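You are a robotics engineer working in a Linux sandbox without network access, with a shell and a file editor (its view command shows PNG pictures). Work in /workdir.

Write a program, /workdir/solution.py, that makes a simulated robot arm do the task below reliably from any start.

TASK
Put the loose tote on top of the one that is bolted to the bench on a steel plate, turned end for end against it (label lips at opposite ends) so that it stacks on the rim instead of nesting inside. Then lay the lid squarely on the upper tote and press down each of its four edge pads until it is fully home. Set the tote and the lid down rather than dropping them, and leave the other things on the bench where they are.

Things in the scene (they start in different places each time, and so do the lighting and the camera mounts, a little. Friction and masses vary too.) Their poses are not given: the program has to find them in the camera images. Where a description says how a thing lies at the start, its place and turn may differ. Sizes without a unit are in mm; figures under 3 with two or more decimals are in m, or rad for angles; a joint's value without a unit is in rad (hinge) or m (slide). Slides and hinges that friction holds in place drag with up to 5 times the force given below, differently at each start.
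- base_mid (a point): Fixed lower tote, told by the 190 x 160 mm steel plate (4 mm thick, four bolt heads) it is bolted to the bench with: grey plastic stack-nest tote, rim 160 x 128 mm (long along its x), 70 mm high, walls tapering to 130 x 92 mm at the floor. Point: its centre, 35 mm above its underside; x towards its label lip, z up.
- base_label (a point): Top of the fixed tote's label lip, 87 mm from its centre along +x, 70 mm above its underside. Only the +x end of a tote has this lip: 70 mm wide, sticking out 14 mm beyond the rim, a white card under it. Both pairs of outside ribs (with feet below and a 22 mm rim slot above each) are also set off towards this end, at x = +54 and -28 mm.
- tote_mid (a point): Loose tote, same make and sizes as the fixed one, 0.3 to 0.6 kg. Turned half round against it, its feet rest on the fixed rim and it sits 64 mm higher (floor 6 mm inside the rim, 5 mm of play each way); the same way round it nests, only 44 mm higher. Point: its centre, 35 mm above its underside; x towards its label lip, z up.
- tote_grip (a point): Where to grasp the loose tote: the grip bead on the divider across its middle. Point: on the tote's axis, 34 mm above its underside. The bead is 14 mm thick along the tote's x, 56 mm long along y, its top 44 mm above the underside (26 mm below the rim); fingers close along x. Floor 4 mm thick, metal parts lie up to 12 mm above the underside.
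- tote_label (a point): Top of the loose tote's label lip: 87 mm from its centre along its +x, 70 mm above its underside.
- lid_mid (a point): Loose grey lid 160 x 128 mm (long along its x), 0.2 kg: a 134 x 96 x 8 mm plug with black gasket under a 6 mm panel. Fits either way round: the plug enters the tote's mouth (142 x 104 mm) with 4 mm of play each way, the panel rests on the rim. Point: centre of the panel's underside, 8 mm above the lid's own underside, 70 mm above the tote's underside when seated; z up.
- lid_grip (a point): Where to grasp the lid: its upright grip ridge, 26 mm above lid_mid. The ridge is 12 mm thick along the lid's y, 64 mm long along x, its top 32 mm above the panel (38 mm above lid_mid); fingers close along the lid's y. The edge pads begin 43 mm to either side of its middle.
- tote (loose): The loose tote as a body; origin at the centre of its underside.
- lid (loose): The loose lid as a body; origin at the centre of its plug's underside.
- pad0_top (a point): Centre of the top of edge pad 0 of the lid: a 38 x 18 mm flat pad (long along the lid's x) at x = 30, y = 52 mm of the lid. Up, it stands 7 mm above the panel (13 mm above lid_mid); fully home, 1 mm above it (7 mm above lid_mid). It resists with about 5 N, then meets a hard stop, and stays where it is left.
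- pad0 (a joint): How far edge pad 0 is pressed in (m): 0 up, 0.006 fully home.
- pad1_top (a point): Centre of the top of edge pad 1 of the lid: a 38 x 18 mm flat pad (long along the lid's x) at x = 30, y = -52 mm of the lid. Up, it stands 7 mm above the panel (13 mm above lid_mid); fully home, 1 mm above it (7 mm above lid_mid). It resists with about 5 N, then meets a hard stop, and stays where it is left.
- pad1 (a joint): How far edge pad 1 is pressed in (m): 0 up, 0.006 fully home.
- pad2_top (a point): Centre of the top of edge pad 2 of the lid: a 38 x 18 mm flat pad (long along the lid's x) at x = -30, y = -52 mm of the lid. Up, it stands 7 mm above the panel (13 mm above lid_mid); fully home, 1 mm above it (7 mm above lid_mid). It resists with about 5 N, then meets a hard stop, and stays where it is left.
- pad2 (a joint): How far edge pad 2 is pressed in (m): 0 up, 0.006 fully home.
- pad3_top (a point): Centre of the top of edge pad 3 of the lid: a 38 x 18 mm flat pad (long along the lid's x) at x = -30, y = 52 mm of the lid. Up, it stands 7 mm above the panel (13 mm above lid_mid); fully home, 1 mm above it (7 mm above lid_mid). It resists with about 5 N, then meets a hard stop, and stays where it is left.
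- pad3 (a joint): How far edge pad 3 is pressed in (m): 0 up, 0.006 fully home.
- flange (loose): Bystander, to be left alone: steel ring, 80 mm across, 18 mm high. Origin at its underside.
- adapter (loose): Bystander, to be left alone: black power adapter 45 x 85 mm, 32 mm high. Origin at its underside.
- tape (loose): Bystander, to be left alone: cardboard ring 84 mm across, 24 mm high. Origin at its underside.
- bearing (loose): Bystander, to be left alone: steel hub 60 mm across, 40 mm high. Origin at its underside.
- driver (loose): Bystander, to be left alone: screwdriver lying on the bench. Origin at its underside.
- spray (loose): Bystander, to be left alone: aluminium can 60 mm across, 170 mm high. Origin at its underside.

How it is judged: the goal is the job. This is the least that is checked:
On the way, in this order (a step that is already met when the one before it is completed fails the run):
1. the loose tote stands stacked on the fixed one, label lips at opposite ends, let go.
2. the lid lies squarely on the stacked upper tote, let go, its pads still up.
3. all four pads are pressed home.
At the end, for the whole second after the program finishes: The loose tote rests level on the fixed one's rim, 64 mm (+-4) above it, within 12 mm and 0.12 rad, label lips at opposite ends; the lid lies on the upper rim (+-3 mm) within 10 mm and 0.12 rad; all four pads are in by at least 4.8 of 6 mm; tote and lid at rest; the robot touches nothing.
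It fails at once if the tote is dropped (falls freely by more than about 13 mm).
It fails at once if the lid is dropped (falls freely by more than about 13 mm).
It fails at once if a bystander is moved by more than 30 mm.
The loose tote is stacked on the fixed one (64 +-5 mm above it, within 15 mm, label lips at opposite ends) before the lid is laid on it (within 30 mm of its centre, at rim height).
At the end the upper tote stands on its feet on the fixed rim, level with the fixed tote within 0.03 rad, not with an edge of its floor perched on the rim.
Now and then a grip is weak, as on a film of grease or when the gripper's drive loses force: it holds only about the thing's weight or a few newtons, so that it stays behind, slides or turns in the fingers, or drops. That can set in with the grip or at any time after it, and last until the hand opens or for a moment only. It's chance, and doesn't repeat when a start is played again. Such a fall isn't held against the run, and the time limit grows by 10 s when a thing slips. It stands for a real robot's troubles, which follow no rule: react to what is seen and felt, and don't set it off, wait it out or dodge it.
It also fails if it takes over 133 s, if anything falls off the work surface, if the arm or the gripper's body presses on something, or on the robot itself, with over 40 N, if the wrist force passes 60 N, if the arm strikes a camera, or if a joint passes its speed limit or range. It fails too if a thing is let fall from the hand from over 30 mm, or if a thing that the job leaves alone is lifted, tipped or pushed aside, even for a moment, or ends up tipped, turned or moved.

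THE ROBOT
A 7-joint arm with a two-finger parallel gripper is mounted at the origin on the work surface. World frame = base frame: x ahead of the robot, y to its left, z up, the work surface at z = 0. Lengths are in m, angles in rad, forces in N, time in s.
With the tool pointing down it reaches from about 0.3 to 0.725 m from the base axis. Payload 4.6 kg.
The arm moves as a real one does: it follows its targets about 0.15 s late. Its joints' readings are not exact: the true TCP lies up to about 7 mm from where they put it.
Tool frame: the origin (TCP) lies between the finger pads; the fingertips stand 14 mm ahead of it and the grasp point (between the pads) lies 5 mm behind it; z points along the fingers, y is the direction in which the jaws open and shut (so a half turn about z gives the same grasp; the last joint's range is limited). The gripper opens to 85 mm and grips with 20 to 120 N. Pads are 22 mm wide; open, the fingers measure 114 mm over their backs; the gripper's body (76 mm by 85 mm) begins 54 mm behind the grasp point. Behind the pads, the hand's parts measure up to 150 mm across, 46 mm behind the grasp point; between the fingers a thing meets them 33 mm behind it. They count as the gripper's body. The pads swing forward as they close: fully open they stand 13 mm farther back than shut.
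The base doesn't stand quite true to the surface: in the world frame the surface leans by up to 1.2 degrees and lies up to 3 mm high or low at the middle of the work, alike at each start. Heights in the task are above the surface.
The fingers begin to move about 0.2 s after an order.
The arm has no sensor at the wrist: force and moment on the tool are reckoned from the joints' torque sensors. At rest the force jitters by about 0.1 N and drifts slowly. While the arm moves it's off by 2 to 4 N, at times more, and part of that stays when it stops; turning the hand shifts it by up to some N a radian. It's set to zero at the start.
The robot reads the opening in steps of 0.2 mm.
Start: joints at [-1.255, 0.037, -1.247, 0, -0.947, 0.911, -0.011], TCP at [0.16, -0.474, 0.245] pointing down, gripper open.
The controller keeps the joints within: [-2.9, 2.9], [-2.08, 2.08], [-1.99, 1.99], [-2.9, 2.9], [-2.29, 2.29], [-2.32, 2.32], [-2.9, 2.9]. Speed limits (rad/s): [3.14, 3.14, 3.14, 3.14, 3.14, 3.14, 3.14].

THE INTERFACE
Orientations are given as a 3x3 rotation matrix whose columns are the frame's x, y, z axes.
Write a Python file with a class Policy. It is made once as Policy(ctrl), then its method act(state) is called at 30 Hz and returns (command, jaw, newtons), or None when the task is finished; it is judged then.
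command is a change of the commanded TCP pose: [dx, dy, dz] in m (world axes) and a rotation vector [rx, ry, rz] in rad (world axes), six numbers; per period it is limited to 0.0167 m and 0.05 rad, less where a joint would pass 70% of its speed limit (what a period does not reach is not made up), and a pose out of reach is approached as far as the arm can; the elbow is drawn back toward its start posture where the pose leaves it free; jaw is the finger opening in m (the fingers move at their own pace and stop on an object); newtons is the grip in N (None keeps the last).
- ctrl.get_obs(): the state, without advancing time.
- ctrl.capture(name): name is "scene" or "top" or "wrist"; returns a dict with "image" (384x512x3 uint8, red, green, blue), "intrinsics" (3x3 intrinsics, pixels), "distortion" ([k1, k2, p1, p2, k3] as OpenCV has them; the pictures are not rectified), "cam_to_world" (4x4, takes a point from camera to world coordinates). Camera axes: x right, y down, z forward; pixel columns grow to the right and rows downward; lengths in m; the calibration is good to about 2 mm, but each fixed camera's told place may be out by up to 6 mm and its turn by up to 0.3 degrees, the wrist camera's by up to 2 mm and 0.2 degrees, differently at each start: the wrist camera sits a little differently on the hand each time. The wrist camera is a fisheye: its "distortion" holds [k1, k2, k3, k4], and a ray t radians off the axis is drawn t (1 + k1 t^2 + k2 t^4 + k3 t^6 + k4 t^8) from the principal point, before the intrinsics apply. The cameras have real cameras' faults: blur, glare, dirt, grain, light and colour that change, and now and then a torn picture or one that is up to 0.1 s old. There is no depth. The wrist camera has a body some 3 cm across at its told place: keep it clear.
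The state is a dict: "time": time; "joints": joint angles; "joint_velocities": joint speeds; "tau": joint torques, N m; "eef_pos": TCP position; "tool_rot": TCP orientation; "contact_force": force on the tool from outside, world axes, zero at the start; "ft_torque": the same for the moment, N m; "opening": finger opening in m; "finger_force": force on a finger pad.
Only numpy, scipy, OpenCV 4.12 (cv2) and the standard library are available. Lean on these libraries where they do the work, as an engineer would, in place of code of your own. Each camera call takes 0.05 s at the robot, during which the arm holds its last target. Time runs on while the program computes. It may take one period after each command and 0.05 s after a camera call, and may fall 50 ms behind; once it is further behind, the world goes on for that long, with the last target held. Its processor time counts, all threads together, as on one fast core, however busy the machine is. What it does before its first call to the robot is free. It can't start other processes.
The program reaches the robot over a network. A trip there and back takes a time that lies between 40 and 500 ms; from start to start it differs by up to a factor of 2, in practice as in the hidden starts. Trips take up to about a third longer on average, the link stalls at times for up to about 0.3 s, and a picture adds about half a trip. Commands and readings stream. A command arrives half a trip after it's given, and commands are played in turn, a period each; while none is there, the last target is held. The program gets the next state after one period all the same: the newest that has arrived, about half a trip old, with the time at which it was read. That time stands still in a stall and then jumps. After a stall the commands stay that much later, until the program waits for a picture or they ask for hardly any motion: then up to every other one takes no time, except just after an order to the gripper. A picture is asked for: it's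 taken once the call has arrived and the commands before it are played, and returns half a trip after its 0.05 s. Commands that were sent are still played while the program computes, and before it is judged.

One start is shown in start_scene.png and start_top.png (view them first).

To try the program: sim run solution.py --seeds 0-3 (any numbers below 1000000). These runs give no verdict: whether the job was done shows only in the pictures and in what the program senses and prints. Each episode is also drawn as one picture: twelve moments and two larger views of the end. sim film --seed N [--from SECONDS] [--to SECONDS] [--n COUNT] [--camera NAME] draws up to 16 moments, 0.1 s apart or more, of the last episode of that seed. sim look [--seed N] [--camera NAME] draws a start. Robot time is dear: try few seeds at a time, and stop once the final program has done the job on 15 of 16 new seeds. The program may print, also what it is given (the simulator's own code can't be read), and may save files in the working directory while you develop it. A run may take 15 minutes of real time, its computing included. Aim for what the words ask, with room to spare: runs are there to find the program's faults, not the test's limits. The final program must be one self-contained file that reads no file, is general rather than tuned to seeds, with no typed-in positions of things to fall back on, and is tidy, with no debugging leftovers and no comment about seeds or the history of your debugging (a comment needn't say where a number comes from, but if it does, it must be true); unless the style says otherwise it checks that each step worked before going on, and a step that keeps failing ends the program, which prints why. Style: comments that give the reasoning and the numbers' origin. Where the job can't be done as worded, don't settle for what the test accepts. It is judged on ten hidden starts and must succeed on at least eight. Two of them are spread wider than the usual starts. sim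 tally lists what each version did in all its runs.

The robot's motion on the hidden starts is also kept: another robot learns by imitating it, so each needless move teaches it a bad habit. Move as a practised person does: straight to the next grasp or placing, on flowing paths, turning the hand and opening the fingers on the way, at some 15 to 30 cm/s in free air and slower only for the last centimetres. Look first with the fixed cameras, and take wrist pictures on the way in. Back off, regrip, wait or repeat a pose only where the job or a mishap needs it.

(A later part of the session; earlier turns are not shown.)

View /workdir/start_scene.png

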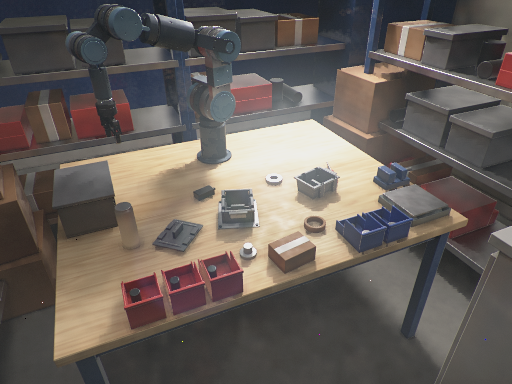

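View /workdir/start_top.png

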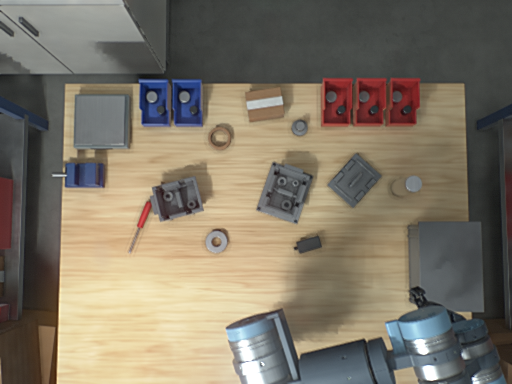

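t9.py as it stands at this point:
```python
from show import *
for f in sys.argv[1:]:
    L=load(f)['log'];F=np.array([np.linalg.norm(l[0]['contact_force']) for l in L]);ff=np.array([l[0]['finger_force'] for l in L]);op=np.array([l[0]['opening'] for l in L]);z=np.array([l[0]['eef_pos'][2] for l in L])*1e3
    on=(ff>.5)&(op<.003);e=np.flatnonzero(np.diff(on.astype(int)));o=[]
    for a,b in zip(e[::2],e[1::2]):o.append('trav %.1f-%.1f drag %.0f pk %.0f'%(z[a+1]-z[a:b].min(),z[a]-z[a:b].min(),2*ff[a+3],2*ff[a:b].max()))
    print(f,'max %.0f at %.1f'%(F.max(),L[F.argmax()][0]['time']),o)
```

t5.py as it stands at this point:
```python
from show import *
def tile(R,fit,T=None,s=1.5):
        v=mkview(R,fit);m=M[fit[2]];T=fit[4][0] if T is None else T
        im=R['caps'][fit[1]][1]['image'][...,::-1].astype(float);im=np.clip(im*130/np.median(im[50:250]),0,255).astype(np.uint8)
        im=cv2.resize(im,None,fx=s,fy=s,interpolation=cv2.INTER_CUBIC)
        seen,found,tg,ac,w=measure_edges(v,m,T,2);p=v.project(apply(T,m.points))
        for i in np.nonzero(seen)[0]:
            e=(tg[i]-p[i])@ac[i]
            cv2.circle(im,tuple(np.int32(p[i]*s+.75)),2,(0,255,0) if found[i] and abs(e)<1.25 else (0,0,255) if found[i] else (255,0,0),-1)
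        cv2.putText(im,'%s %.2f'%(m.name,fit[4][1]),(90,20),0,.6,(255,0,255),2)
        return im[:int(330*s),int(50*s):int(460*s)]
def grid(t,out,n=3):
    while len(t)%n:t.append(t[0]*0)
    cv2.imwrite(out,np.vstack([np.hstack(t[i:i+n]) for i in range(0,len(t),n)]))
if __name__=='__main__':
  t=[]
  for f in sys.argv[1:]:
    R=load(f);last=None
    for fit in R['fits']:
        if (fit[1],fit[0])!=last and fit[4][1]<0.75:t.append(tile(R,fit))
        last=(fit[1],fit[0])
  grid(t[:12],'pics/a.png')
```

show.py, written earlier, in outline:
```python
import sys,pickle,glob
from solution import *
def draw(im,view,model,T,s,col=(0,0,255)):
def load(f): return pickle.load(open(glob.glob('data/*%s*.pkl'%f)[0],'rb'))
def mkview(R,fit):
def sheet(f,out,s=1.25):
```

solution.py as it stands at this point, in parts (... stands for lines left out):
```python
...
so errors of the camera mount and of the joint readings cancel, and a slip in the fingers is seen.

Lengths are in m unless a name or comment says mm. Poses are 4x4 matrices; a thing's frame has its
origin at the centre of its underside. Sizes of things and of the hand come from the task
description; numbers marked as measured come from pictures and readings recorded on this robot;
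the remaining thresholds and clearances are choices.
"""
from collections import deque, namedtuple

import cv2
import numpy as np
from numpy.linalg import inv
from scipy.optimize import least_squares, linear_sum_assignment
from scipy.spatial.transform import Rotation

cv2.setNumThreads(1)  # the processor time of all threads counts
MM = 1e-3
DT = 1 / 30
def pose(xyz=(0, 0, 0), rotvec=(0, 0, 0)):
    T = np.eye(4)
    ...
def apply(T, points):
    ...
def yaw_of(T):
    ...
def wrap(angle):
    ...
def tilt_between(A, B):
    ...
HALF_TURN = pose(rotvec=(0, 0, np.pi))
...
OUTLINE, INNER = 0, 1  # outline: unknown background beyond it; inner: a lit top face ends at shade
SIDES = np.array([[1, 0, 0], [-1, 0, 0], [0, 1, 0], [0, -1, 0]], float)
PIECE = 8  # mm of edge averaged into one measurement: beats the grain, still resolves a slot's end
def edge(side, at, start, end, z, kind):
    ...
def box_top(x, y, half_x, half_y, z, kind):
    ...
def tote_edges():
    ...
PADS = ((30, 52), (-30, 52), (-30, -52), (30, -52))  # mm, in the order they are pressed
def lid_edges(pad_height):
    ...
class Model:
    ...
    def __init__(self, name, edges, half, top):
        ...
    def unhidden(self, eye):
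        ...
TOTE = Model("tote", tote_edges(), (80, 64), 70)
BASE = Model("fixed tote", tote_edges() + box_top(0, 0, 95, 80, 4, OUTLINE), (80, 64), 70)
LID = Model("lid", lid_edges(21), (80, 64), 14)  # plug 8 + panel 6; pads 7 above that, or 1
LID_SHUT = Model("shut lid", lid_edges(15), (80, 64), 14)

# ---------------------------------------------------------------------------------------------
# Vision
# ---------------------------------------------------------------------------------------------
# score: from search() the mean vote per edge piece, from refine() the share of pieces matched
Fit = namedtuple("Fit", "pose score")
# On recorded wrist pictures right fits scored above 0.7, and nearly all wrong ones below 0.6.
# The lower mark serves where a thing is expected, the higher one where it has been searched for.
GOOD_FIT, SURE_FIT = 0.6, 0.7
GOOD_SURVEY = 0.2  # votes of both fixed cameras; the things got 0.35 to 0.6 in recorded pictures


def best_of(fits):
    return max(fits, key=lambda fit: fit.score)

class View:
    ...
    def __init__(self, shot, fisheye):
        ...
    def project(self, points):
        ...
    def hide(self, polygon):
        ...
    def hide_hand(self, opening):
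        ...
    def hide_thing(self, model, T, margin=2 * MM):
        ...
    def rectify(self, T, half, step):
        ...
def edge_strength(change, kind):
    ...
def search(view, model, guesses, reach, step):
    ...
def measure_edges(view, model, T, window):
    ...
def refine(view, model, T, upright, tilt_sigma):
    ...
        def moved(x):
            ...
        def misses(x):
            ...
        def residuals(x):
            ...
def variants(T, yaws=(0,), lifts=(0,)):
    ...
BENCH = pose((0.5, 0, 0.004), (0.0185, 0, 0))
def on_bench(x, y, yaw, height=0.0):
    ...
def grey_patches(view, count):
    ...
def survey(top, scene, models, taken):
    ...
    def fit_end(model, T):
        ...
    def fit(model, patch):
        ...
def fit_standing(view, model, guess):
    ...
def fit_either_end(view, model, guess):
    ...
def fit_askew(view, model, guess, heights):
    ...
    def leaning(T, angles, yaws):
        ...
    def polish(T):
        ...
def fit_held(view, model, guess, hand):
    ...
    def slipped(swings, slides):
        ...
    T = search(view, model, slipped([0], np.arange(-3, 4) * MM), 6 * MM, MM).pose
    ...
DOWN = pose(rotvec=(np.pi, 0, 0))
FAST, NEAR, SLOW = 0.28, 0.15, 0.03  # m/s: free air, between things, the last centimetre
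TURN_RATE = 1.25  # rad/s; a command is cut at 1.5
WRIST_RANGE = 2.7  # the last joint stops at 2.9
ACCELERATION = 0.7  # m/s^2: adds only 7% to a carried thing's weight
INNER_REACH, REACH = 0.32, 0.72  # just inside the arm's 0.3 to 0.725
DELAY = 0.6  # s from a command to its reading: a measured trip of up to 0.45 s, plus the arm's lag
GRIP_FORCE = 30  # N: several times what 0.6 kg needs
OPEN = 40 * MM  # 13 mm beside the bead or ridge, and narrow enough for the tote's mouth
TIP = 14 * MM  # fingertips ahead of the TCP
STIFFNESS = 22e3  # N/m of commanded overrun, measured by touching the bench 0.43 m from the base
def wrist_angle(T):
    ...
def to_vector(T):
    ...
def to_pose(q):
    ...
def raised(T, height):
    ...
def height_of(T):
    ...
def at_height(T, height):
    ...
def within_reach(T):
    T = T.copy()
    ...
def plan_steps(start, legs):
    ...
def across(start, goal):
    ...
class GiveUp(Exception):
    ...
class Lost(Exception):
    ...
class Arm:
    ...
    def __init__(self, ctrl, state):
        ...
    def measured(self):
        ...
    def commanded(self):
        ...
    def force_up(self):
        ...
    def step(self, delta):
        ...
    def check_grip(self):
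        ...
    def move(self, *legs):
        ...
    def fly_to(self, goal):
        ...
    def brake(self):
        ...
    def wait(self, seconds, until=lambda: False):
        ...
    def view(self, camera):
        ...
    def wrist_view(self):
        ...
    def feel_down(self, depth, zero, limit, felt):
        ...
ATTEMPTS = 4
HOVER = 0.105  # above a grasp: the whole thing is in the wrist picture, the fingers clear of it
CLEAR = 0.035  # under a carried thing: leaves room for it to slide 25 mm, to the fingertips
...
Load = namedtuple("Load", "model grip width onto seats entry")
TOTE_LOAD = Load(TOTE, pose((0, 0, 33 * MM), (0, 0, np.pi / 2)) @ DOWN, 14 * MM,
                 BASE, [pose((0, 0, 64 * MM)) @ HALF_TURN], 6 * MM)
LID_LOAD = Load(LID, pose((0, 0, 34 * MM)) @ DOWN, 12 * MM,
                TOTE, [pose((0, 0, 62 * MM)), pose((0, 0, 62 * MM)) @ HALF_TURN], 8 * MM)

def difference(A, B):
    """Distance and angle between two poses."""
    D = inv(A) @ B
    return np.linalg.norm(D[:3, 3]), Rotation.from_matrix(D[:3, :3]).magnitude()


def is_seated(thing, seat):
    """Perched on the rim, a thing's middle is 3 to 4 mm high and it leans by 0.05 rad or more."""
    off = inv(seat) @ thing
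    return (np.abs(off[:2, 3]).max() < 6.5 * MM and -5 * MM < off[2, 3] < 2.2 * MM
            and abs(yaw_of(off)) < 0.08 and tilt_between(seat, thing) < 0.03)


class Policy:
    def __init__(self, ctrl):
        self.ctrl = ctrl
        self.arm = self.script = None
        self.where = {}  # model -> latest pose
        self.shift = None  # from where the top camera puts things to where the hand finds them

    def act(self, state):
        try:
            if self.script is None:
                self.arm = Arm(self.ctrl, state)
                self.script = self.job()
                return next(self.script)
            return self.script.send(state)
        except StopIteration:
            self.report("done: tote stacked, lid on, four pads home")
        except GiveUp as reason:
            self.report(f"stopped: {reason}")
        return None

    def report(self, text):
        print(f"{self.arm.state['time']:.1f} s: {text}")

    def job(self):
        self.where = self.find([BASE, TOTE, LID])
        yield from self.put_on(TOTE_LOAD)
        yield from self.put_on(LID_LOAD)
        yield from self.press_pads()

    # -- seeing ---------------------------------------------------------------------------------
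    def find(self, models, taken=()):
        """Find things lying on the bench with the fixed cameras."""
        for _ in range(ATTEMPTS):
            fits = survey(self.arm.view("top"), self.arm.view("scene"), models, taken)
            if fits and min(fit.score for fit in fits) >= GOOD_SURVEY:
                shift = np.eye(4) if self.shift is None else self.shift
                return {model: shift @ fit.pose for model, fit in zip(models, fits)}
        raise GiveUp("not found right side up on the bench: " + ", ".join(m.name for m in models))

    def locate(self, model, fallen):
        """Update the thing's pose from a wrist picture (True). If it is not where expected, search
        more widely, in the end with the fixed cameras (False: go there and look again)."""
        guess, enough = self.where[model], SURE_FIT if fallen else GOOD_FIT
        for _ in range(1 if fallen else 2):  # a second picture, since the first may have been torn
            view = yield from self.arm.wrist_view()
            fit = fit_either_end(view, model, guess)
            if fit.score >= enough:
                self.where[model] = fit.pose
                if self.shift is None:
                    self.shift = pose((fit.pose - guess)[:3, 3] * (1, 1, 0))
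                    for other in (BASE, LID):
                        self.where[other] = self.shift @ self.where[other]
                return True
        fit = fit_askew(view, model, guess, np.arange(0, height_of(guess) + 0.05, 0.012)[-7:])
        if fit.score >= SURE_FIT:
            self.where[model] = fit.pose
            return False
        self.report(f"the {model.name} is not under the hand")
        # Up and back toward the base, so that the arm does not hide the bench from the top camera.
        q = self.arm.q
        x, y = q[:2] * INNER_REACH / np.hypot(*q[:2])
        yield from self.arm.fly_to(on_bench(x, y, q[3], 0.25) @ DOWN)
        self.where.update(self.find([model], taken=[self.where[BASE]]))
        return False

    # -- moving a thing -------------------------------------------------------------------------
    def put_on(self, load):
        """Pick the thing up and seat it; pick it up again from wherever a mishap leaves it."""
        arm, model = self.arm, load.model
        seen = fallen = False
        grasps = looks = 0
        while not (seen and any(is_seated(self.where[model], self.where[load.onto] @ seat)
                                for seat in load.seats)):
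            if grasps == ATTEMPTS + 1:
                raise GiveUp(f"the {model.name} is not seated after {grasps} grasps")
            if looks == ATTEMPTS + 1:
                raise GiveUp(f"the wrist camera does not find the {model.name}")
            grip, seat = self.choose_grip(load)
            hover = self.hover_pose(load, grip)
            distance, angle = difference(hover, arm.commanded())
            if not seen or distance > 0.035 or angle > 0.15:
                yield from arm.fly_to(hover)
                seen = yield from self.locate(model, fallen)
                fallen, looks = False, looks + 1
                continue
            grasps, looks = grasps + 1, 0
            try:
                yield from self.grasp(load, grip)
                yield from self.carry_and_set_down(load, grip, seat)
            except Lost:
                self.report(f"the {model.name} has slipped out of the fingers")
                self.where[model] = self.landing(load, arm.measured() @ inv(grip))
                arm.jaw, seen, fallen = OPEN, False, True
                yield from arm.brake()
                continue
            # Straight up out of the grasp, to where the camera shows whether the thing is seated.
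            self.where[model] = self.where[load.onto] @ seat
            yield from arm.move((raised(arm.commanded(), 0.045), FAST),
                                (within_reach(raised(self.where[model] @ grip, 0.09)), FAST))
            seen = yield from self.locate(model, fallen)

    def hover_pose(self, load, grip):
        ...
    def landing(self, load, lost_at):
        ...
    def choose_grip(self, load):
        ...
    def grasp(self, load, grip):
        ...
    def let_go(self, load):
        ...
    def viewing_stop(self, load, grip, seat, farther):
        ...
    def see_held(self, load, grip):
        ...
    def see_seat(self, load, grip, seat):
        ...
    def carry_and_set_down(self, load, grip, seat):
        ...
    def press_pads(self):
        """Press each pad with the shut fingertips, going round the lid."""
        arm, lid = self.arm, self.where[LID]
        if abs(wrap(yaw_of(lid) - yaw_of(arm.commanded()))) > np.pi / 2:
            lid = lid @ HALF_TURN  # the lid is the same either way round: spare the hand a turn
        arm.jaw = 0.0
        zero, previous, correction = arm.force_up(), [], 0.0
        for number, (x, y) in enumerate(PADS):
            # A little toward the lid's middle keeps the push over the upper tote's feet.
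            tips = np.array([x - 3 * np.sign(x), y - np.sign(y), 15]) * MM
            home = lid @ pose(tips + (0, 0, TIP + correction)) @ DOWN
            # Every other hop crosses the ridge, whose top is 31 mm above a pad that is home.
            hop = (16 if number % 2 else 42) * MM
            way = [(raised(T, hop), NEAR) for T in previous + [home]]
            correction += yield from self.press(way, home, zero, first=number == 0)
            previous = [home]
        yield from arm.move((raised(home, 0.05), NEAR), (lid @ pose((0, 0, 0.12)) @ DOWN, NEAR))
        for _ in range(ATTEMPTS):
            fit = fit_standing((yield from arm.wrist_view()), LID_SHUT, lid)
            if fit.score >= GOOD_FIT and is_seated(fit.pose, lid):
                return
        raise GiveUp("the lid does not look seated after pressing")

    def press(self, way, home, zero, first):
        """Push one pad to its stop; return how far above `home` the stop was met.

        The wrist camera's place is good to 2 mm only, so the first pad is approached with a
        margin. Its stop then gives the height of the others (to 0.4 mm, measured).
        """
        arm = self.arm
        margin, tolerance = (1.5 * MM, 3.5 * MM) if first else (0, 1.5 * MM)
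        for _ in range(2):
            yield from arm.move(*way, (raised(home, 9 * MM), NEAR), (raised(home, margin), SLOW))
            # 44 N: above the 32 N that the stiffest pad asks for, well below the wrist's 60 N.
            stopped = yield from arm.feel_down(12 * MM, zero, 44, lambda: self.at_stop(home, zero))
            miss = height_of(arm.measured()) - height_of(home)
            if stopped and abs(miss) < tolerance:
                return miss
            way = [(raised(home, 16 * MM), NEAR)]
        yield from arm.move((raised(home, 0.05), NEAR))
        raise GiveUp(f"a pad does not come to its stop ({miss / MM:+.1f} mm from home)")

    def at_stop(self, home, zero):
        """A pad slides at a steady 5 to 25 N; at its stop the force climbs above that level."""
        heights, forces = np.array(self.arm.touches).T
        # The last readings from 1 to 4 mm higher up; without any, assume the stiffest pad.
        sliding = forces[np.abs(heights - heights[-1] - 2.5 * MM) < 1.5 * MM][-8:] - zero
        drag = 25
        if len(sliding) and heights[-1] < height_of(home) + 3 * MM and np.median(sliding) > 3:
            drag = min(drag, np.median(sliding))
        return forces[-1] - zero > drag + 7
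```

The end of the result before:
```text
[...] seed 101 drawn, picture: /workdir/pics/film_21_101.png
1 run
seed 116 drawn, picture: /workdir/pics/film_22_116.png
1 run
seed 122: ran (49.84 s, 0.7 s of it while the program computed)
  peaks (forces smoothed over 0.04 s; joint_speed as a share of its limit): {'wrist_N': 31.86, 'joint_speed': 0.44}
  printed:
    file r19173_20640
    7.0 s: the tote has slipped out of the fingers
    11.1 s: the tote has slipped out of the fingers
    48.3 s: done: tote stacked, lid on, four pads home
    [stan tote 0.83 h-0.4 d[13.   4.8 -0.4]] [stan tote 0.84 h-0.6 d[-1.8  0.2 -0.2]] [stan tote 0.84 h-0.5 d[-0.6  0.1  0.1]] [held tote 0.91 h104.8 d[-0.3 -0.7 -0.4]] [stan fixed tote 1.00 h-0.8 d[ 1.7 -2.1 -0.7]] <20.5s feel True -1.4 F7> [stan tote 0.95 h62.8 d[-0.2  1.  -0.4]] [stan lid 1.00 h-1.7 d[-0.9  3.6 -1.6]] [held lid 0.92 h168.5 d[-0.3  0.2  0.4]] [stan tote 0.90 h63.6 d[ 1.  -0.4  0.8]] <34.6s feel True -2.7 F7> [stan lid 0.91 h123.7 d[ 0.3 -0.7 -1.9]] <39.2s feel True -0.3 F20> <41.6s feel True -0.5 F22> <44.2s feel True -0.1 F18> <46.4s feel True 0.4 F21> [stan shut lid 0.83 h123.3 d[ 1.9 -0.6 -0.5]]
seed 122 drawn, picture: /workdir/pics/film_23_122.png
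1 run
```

```bash
cd /workdir; python3 t9.py 20633 20637 20640; python3 - <<'E'
from t5 import *
R=load('20637');grid([tile(R,f) for f in R['fits'][:9]],'pics/a.png');plot('20637','pics/b.png',27,39)
for st,q,j in R['log']:
    if 29.4<st['time']<32.5: print('%.2f %.2f %.2f %.1f %.1f'%(st['time'],q[2]*1e3,st['eef_pos'][2]*1e3,st['contact_force'][2],2*st['finger_force']),end=' | ')
E
```

View /workdir/pics/a.png

View /workdir/pics/b.png

```text
20633 max 31 at 41.1 ['trav 5.5-6.5 drag 5 pk 27', 'trav 5.6-6.5 drag 12 pk 25', 'trav 5.8-6.5 drag 12 pk 27', 'trav 6.0-7.1 drag 12 pk 30']
20637 max 31 at 35.5 ['trav 5.4-6.5 drag 5 pk 27', 'trav 5.3-6.1 drag 12 pk 12', 'trav 5.5-6.3 drag 12 pk 28', 'trav 5.7-8.6 drag 12 pk 29']
20640 max 33 at 42.0 ['trav 5.7-6.6 drag 12 pk 25', 'trav 6.2-7.4 drag 12 pk 31', 'trav 5.2-6.6 drag 8 pk 25', 'trav 5.5-6.4 drag 12 pk 27']
29.41 152.08 157.29 5.9 5.5 | 29.44 151.98 156.95 6.0 5.5 | 29.48 151.89 156.69 6.0 5.5 | 29.51 151.79 156.51 6.0 5.4 | 29.54 151.70 156.28 6.6 5.5 | 29.57 151.60 155.89 7.0 5.5 | 29.61 151.51 155.37 6.2 5.5 | 29.63 151.41 154.95 6.5 5.5 | 29.67 151.32 154.45 6.3 5.5 | 29.71 151.22 153.96 6.0 5.5 | 29.74 151.13 153.67 6.2 5.5 | 29.77 151.03 153.47 5.6 5.4 | 29.81 150.98 153.33 5.5 5.4 | 29.84 150.88 153.23 5.8 5.4 | 29.86 150.78 153.18 5.9 5.4 | 29.89 150.69 153.08 5.9 5.4 | 29.93 150.59 152.95 6.0 5.4 | 29.96 150.50 152.81 6.2 5.4 | 29.99 150.40 152.65 6.0 5.4 | 30.02 150.30 152.53 6.3 5.4 | 30.05 150.21 152.37 6.4 5.4 | 30.08 150.11 152.23 6.3 5.4 | 30.12 150.11 152.15 10.8 9.9 | 30.16 150.11 152.13 11.8 11.0 | 30.21 150.40 152.10 13.8 13.2 | 30.24 151.54 152.08 15.5 14.8 | 30.27 153.82 152.06 16.6 15.9 | 30.30 156.96 152.04 17.7 17.4 | 30.34 160.38 152.01 19.4 19.3 | 30.38 163.52 151.99 21.3 20.8 | 30.40 165.82 151.98 22.5 21.9 | 30.43 166.98 151.96 23.8 23.1 | 30.46 167.30 151.95 25.2 24.6 | 30.50 167.34 151.92 26.7 26.1 | 30.53 167.38 151.92 27.5 26.7 | 30.56 167.42 151.91 27.2 26.6 | 30.58 167.47 151.91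 27.3 26.6 | 30.62 167.51 151.92 26.3 25.5 | 30.68 167.56 152.42 -0.4 0.0 | 30.71 167.60 153.40 -0.4 0.0 | 30.73 167.64 154.64 -0.4 0.0 | 30.77 167.68 156.85 -1.7 0.0 | 30.80 167.70 159.28 0.2 0.0 | 30.81 167.13 159.86 0.2 0.0 | 30.84 165.38 161.96 -0.6 0.0 | 30.88 162.80 163.66 -1.4 0.0 | 30.93 160.30 165.85 0.7 0.0 | 30.96 158.72 166.77 0.8 0.0 | 30.98 157.72 167.18 0.1 0.0 | 31.02 156.72 167.49 0.2 0.0 | 31.07 155.72 167.73 0.1 0.0 | 31.11 154.72 167.80 0.8 0.0 | 31.12 153.72 167.81 1.3 0.0 | 31.15 152.72 167.86 0.5 0.0 | 31.18 151.97 167.91 -0.2 0.0 | 31.23 151.72 167.90 1.7 0.0 | 31.27 151.62 167.66 2.5 0.0 | 31.31 151.51 166.71 2.4 0.0 | 31.34 151.40 165.35 1.9 0.0 | 31.35 151.30 164.94 1.3 0.0 | 31.38 151.19 163.21 0.5 0.0 | 31.42 151.08 161.47 0.4 0.0 | 31.44 150.97 160.27 0.6 0.0 | 31.48 150.86 158.84 1.2 0.0 | 31.51 150.75 157.63 2.5 0.0 | 31.54 150.68 156.76 14.1 12.1 | 31.57 150.60 155.95 13.6 12.1 | 31.60 150.52 155.33 12.9 12.1 | 31.63 150.45 154.55 13.0 12.1 | 31.69 150.37 153.54 13.3 12.0 | 31.73 150.35 153.17 13.8 12.0 | 31.77 150.35 152.78 14.3 11.9 | 31.81 150.52 152.58 14.1 11.9 | 31.84 151.30 152.42 13.9 11.9 | 31.87 153.11 152.32 13.8 11.9 | 31.87 156.12 152.32 13.8 11.9 | 31.87 160.16 152.32 13.8 11.9 | 31.97 164.80 151.96 14.6 11.9 | 32.01 169.62 151.82 14.1 11.9 | 32.04 174.44 151.72 14.3 11.9 | 32.06 179.26 151.68 14.3 11.9 | 32.09 183.89 151.59 14.3 11.9 | 32.12 187.93 151.53 14.3 11.9 | 32.16 190.92 151.50 14.3 11.8 | 32.19 192.70 151.50 14.0 11.6 | 32.24 193.45 151.49 14.1 11.7 | 32.27 193.58 151.58 6.3 4.5 | 32.30 193.54 151.88 1.2 0.0 | 32.33 193.50 152.97 0.8 0.0 | 32.37 193.46 154.99 0.1 0.0 | 32.38 193.41 156.37 -1.8 0.0 | 32.42 193.37 159.74 -0.4 0.0 | 32.45 193.33 163.73 0.9 0.0 |
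```

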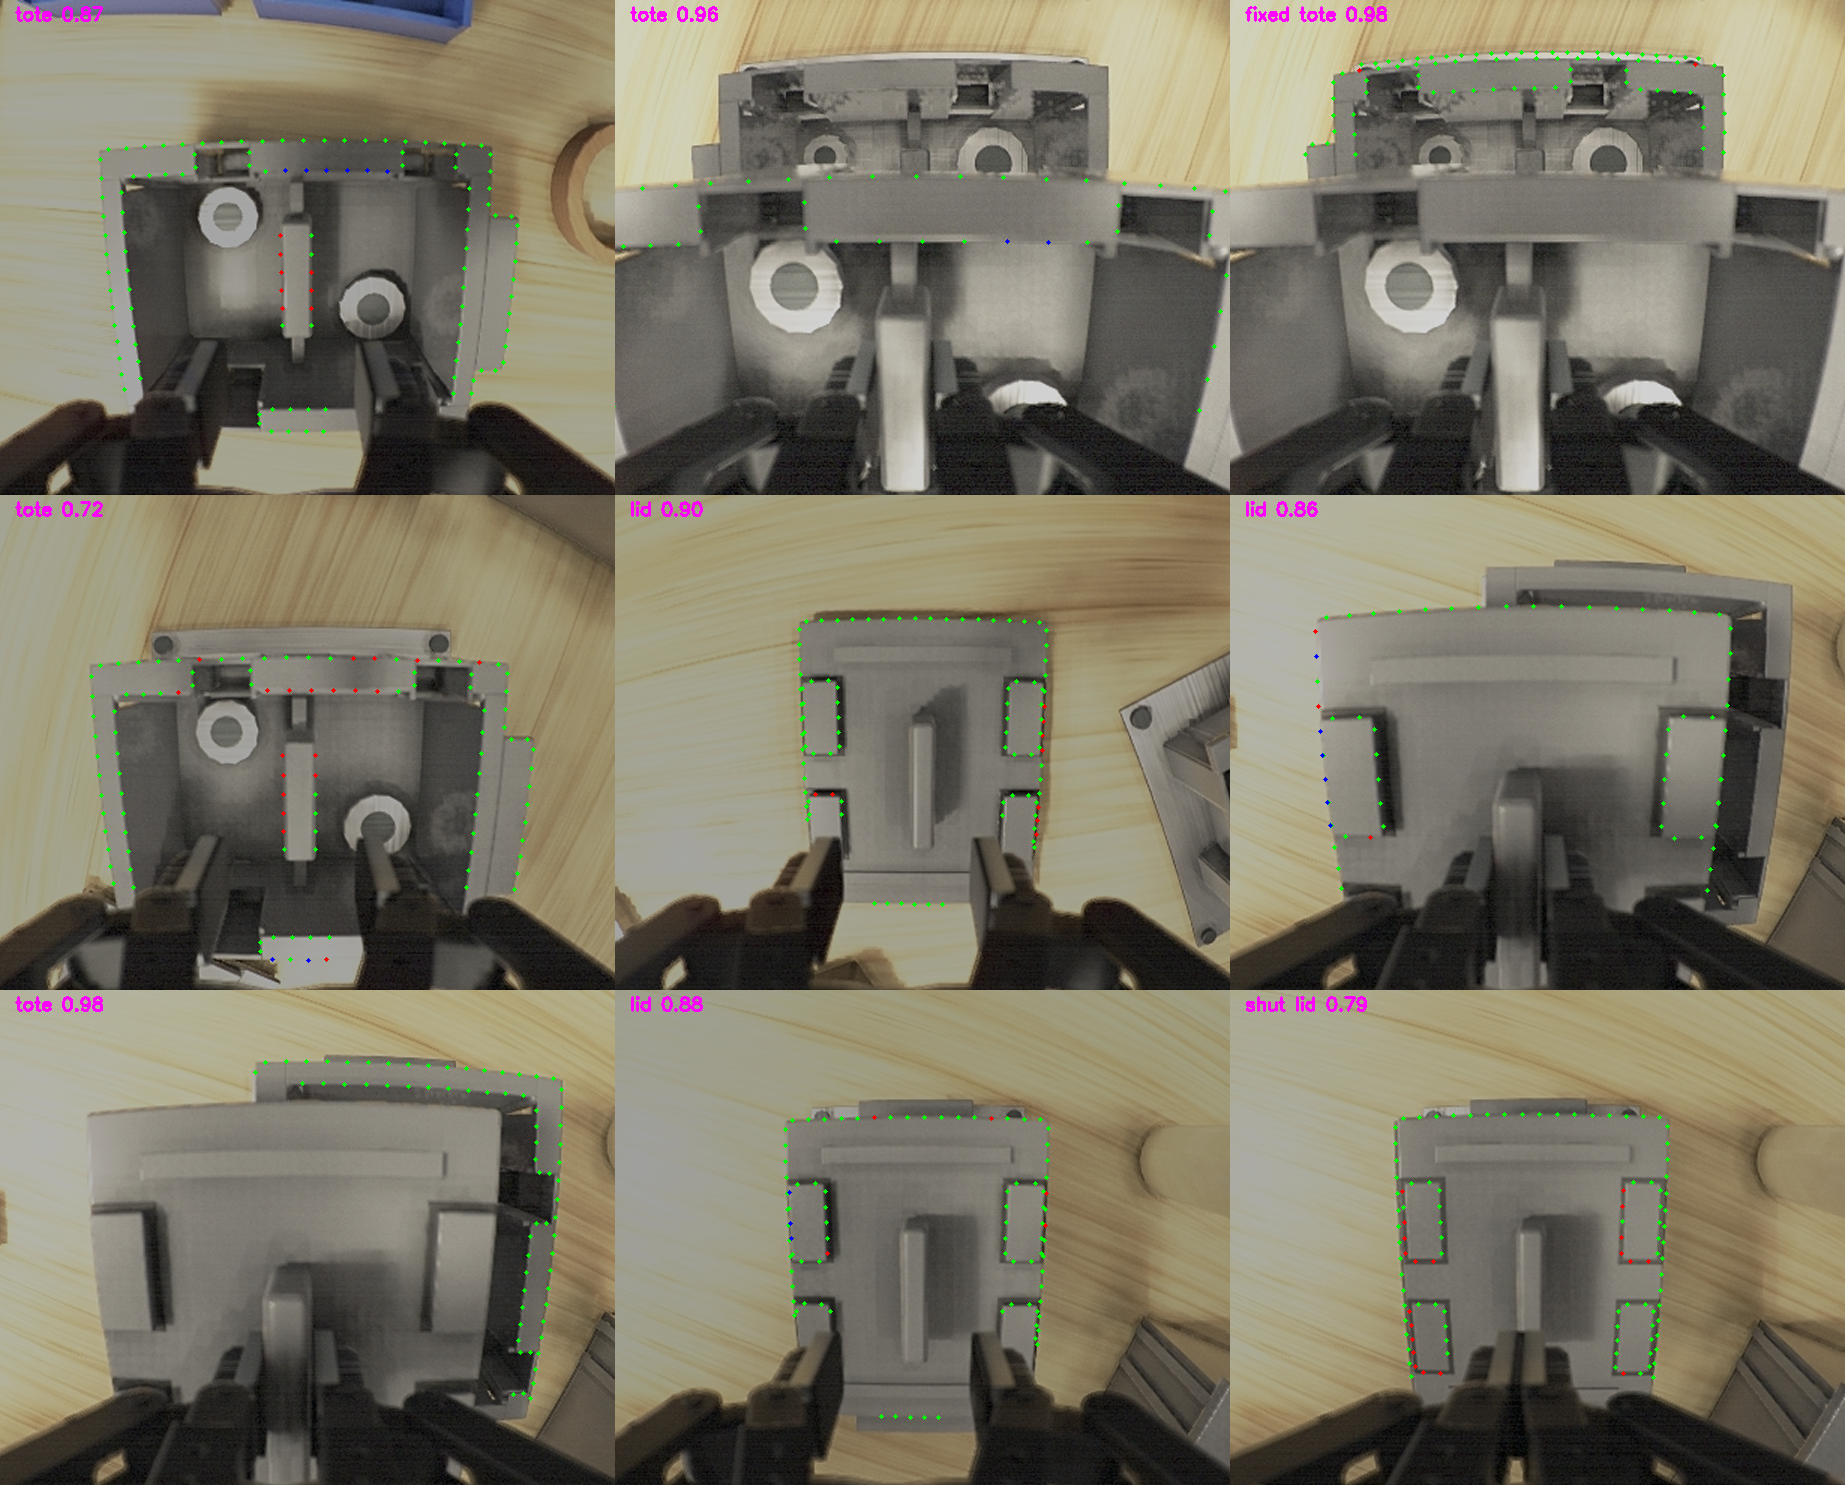

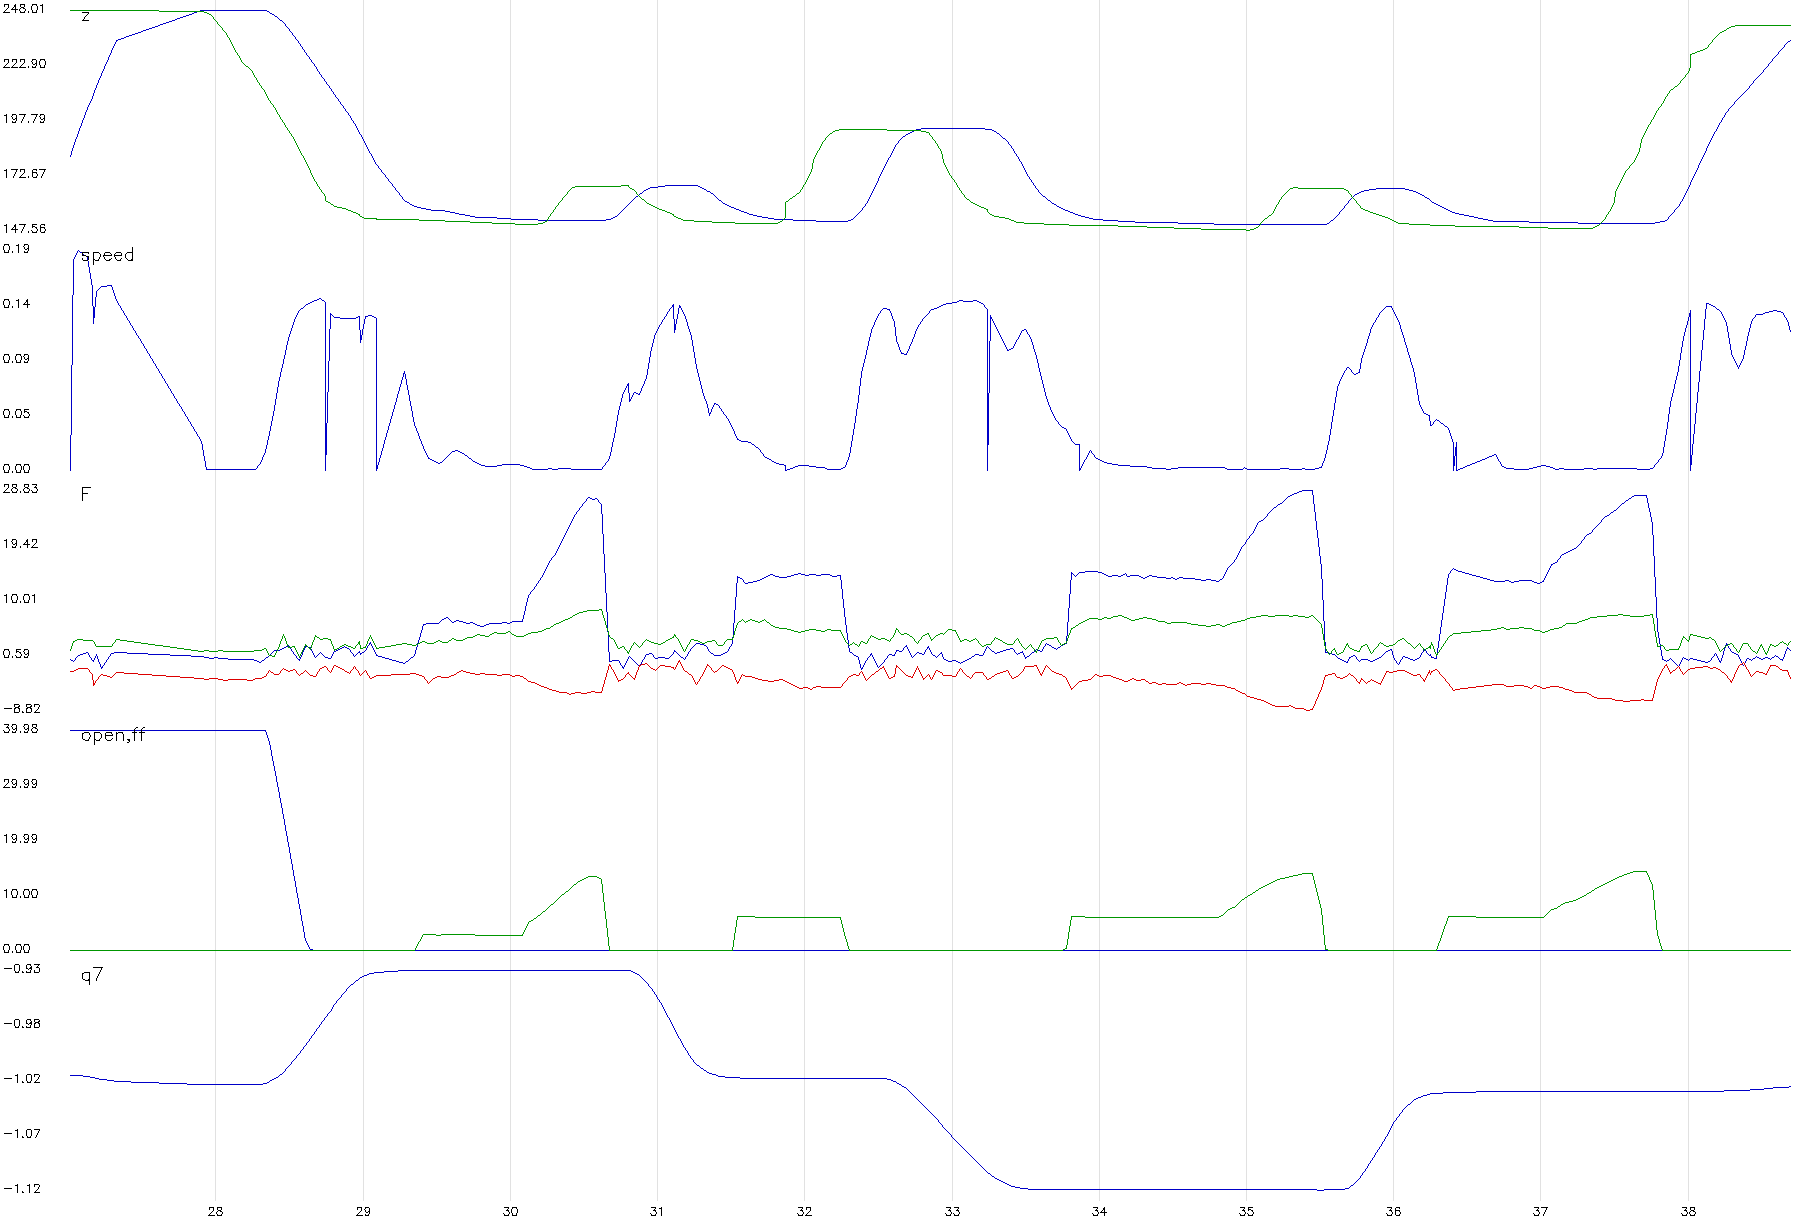

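```bash
cd /workdir; python3 - <<'E'
def rep(s,a,b):
    assert s.count(a)==1,(a,s.count(a)); return s.replace(a,b)
s=open('solution.py').read()
s=s[:s.index("    def at_stop")]+'''    def at_stop(self, home, zero):
        """A pad slides at a steady 5 to 25 N; at its stop the force climbs 7 N above that level."""
        height, force = self.arm.touches[-1]
        # The pads differ, so take this stroke's readings only: those from 1 to 4 mm higher up.
        stroke = takewhile(lambda touch: touch[0] < height + 4 * MM, reversed(self.arm.touches))
        drag = max((f - zero for h, f in stroke if h > height + MM), default=0)
        if drag < 4 or height > height_of(home) + 3 * MM:
            drag = 25  # no sliding felt yet: this may be the stiffest pad, still up
        return force - zero > min(drag, 25) + 7
'''
s=rep(s,"from collections import deque, namedtuple\n","from collections import deque, namedtuple\nfrom itertools import takewhile\n")
s=rep(s,'''            if fit.score >= GOOD_FIT and is_seated(fit.pose, lid):
                return
''','''            if fit.score >= FAINT_FIT and self.is_seated(LID_LOAD, fit.pose):
                return
''')
a=s.index("def is_seated(thing");b=s.index("class Policy")
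s=s[:a]+s[b:]
s=rep(s,'''    # -- moving a thing ---''','''    def is_seated(self, load, thing):
        """Perched on the rim, a thing is over 4 mm aside, 3 to 4 mm high, and leans 0.05 rad."""
        seats = [self.where[load.onto] @ seat for seat in load.seats]
        off = min((inv(seat) @ thing for seat in seats), key=lambda T: abs(yaw_of(T)))
        # Too low can only mean nested or fallen in; the lid's height reads up to 3 mm low.
        return (np.abs(off[:2, 3]).max() < 6.5 * MM and -8 * MM < off[2, 3] < 2.2 * MM
                and abs(yaw_of(off)) < 0.08 and tilt_between(seats[0], thing) < 0.03)

    # -- moving a thing ---''')
s=rep(s,'''        while not (seen and any(is_seated(self.where[model], self.where[load.onto] @ seat)
                                for seat in load.seats)):''','''        while not (seen and self.is_seated(load, self.where[model])):''')
s=rep(s,'''# The lower mark serves where a thing is expected, the higher one where it has been searched for.
GOOD_FIT, SURE_FIT = 0.6, 0.7''','''# SURE is asked of a thing that has been searched for, GOOD of one that is where expected, and
# FAINT (dirt, glare) only where something else confirms the pose.
FAINT_FIT, GOOD_FIT, SURE_FIT = 0.45, 0.6, 0.7''')
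a=s.index("            if fit.score >= enough:");b=s.index('''        self.report(f"the {model.name} is not under''')
s=s[:a]+'''            if fit.score >= enough:
                return self.accept(model, fit.pose)
        wide = fit_askew(view, model, guess, np.arange(0, height_of(guess) + 0.05, 0.012)[-7:])
        if not fallen and fit.score >= FAINT_FIT and difference(fit.pose, wide.pose)[0] < 4 * MM:
            return self.accept(model, fit.pose)
        if wide.score >= SURE_FIT:
            self.where[model] = wide.pose
            return False
'''+s[b:]
s=rep(s,'''    def is_seated(self''','''    def accept(self, model, T):
        """Keep a wrist camera's pose. The first one also corrects the top camera's for the rest."""
        if self.shift is None:
            self.shift = pose((T - self.where[model])[:3, 3] * (1, 1, 0))
            self.where = {other: self.shift @ old for other, old in self.where.items()}
        self.where[model] = T
        return True

    def is_seated(self''')
s=rep(s,"(to 0.4 mm, measured)","(to about 0.5 mm, measured)")
open('solution.py','w').write(s)
E
awk 'length>100' solution.py; cat solution.py devtail.py > dev.py
python3 - <<'E'
from show import *
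import types
# replay: where does the detector first fire in each logged stroke, relative to the deepest point reached?
for f in '5226 5227 7383 7382 7385 7384 8837 8850 16681 20633 20637 20640'.split():
    L=load(f)['log'];ff=np.array([l[0]['finger_force'] for l in L]);op=np.array([l[0]['opening'] for l in L])
    H=np.array([height_of(pose(l[0]['eef_pos'])) for l in L]);F=np.array([l[0]['contact_force']@BENCH[:3,2] for l in L])
    e=np.flatnonzero(np.diff(((ff>.5)&(op<.003)).astype(int)));o=[]
    zero=F[e[0]-35]
    for a,b in zip(e[::2],e[1::2]):
        home=at_height(np.eye(4),H[a:b].min());r='never'
        for i in range(a-12,b):
            P=types.SimpleNamespace(arm=types.SimpleNamespace(touches=deque(zip(H[i-150:i+1],F[i-150:i+1]))))
            if Policy.at_stop(P,home,zero): r='%.2fmm %.0fN'%((H[i]-H[a:b].min())*1e3,F[i]-zero);break
        o.append(r)
    print(f,o)
E
```

```text
5226 ['0.21mm 18N', '0.21mm 18N', '0.25mm 16N', '0.18mm 21N']
5227 ['0.18mm 20N', '0.18mm 20N', '0.21mm 20N', '0.17mm 21N']
7383 ['0.11mm 20N', '0.13mm 21N', '0.15mm 22N', '0.08mm 25N']
7382 ['0.14mm 18N', '0.09mm 24N', '0.10mm 22N', '0.12mm 22N']
7385 ['0.12mm 18N', '0.22mm 16N', '0.22mm 17N', '0.13mm 22N']
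7384 ['0.13mm 15N', '0.13mm 16N', '0.11mm 17N', '0.13mm 20N']
8837 ['0.11mm 22N', '0.12mm 20N', '0.12mm 21N', '0.10mm 20N']
8850 ['0.13mm 22N', '0.15mm 22N', '0.18mm 19N', '0.14mm 22N']
16681 ['0.13mm 21N', '0.21mm 20N', '0.24mm 20N', '0.28mm 18N']
20633 ['0.16mm 16N', '0.09mm 21N', '0.12mm 22N', '0.13mm 22N']
20637 ['0.17mm 16N', 'never', '0.07mm 23N', 'never']
20640 ['0.10mm 21N', '0.12mm 22N', '0.11mm 19N', '0.11mm 23N']
```

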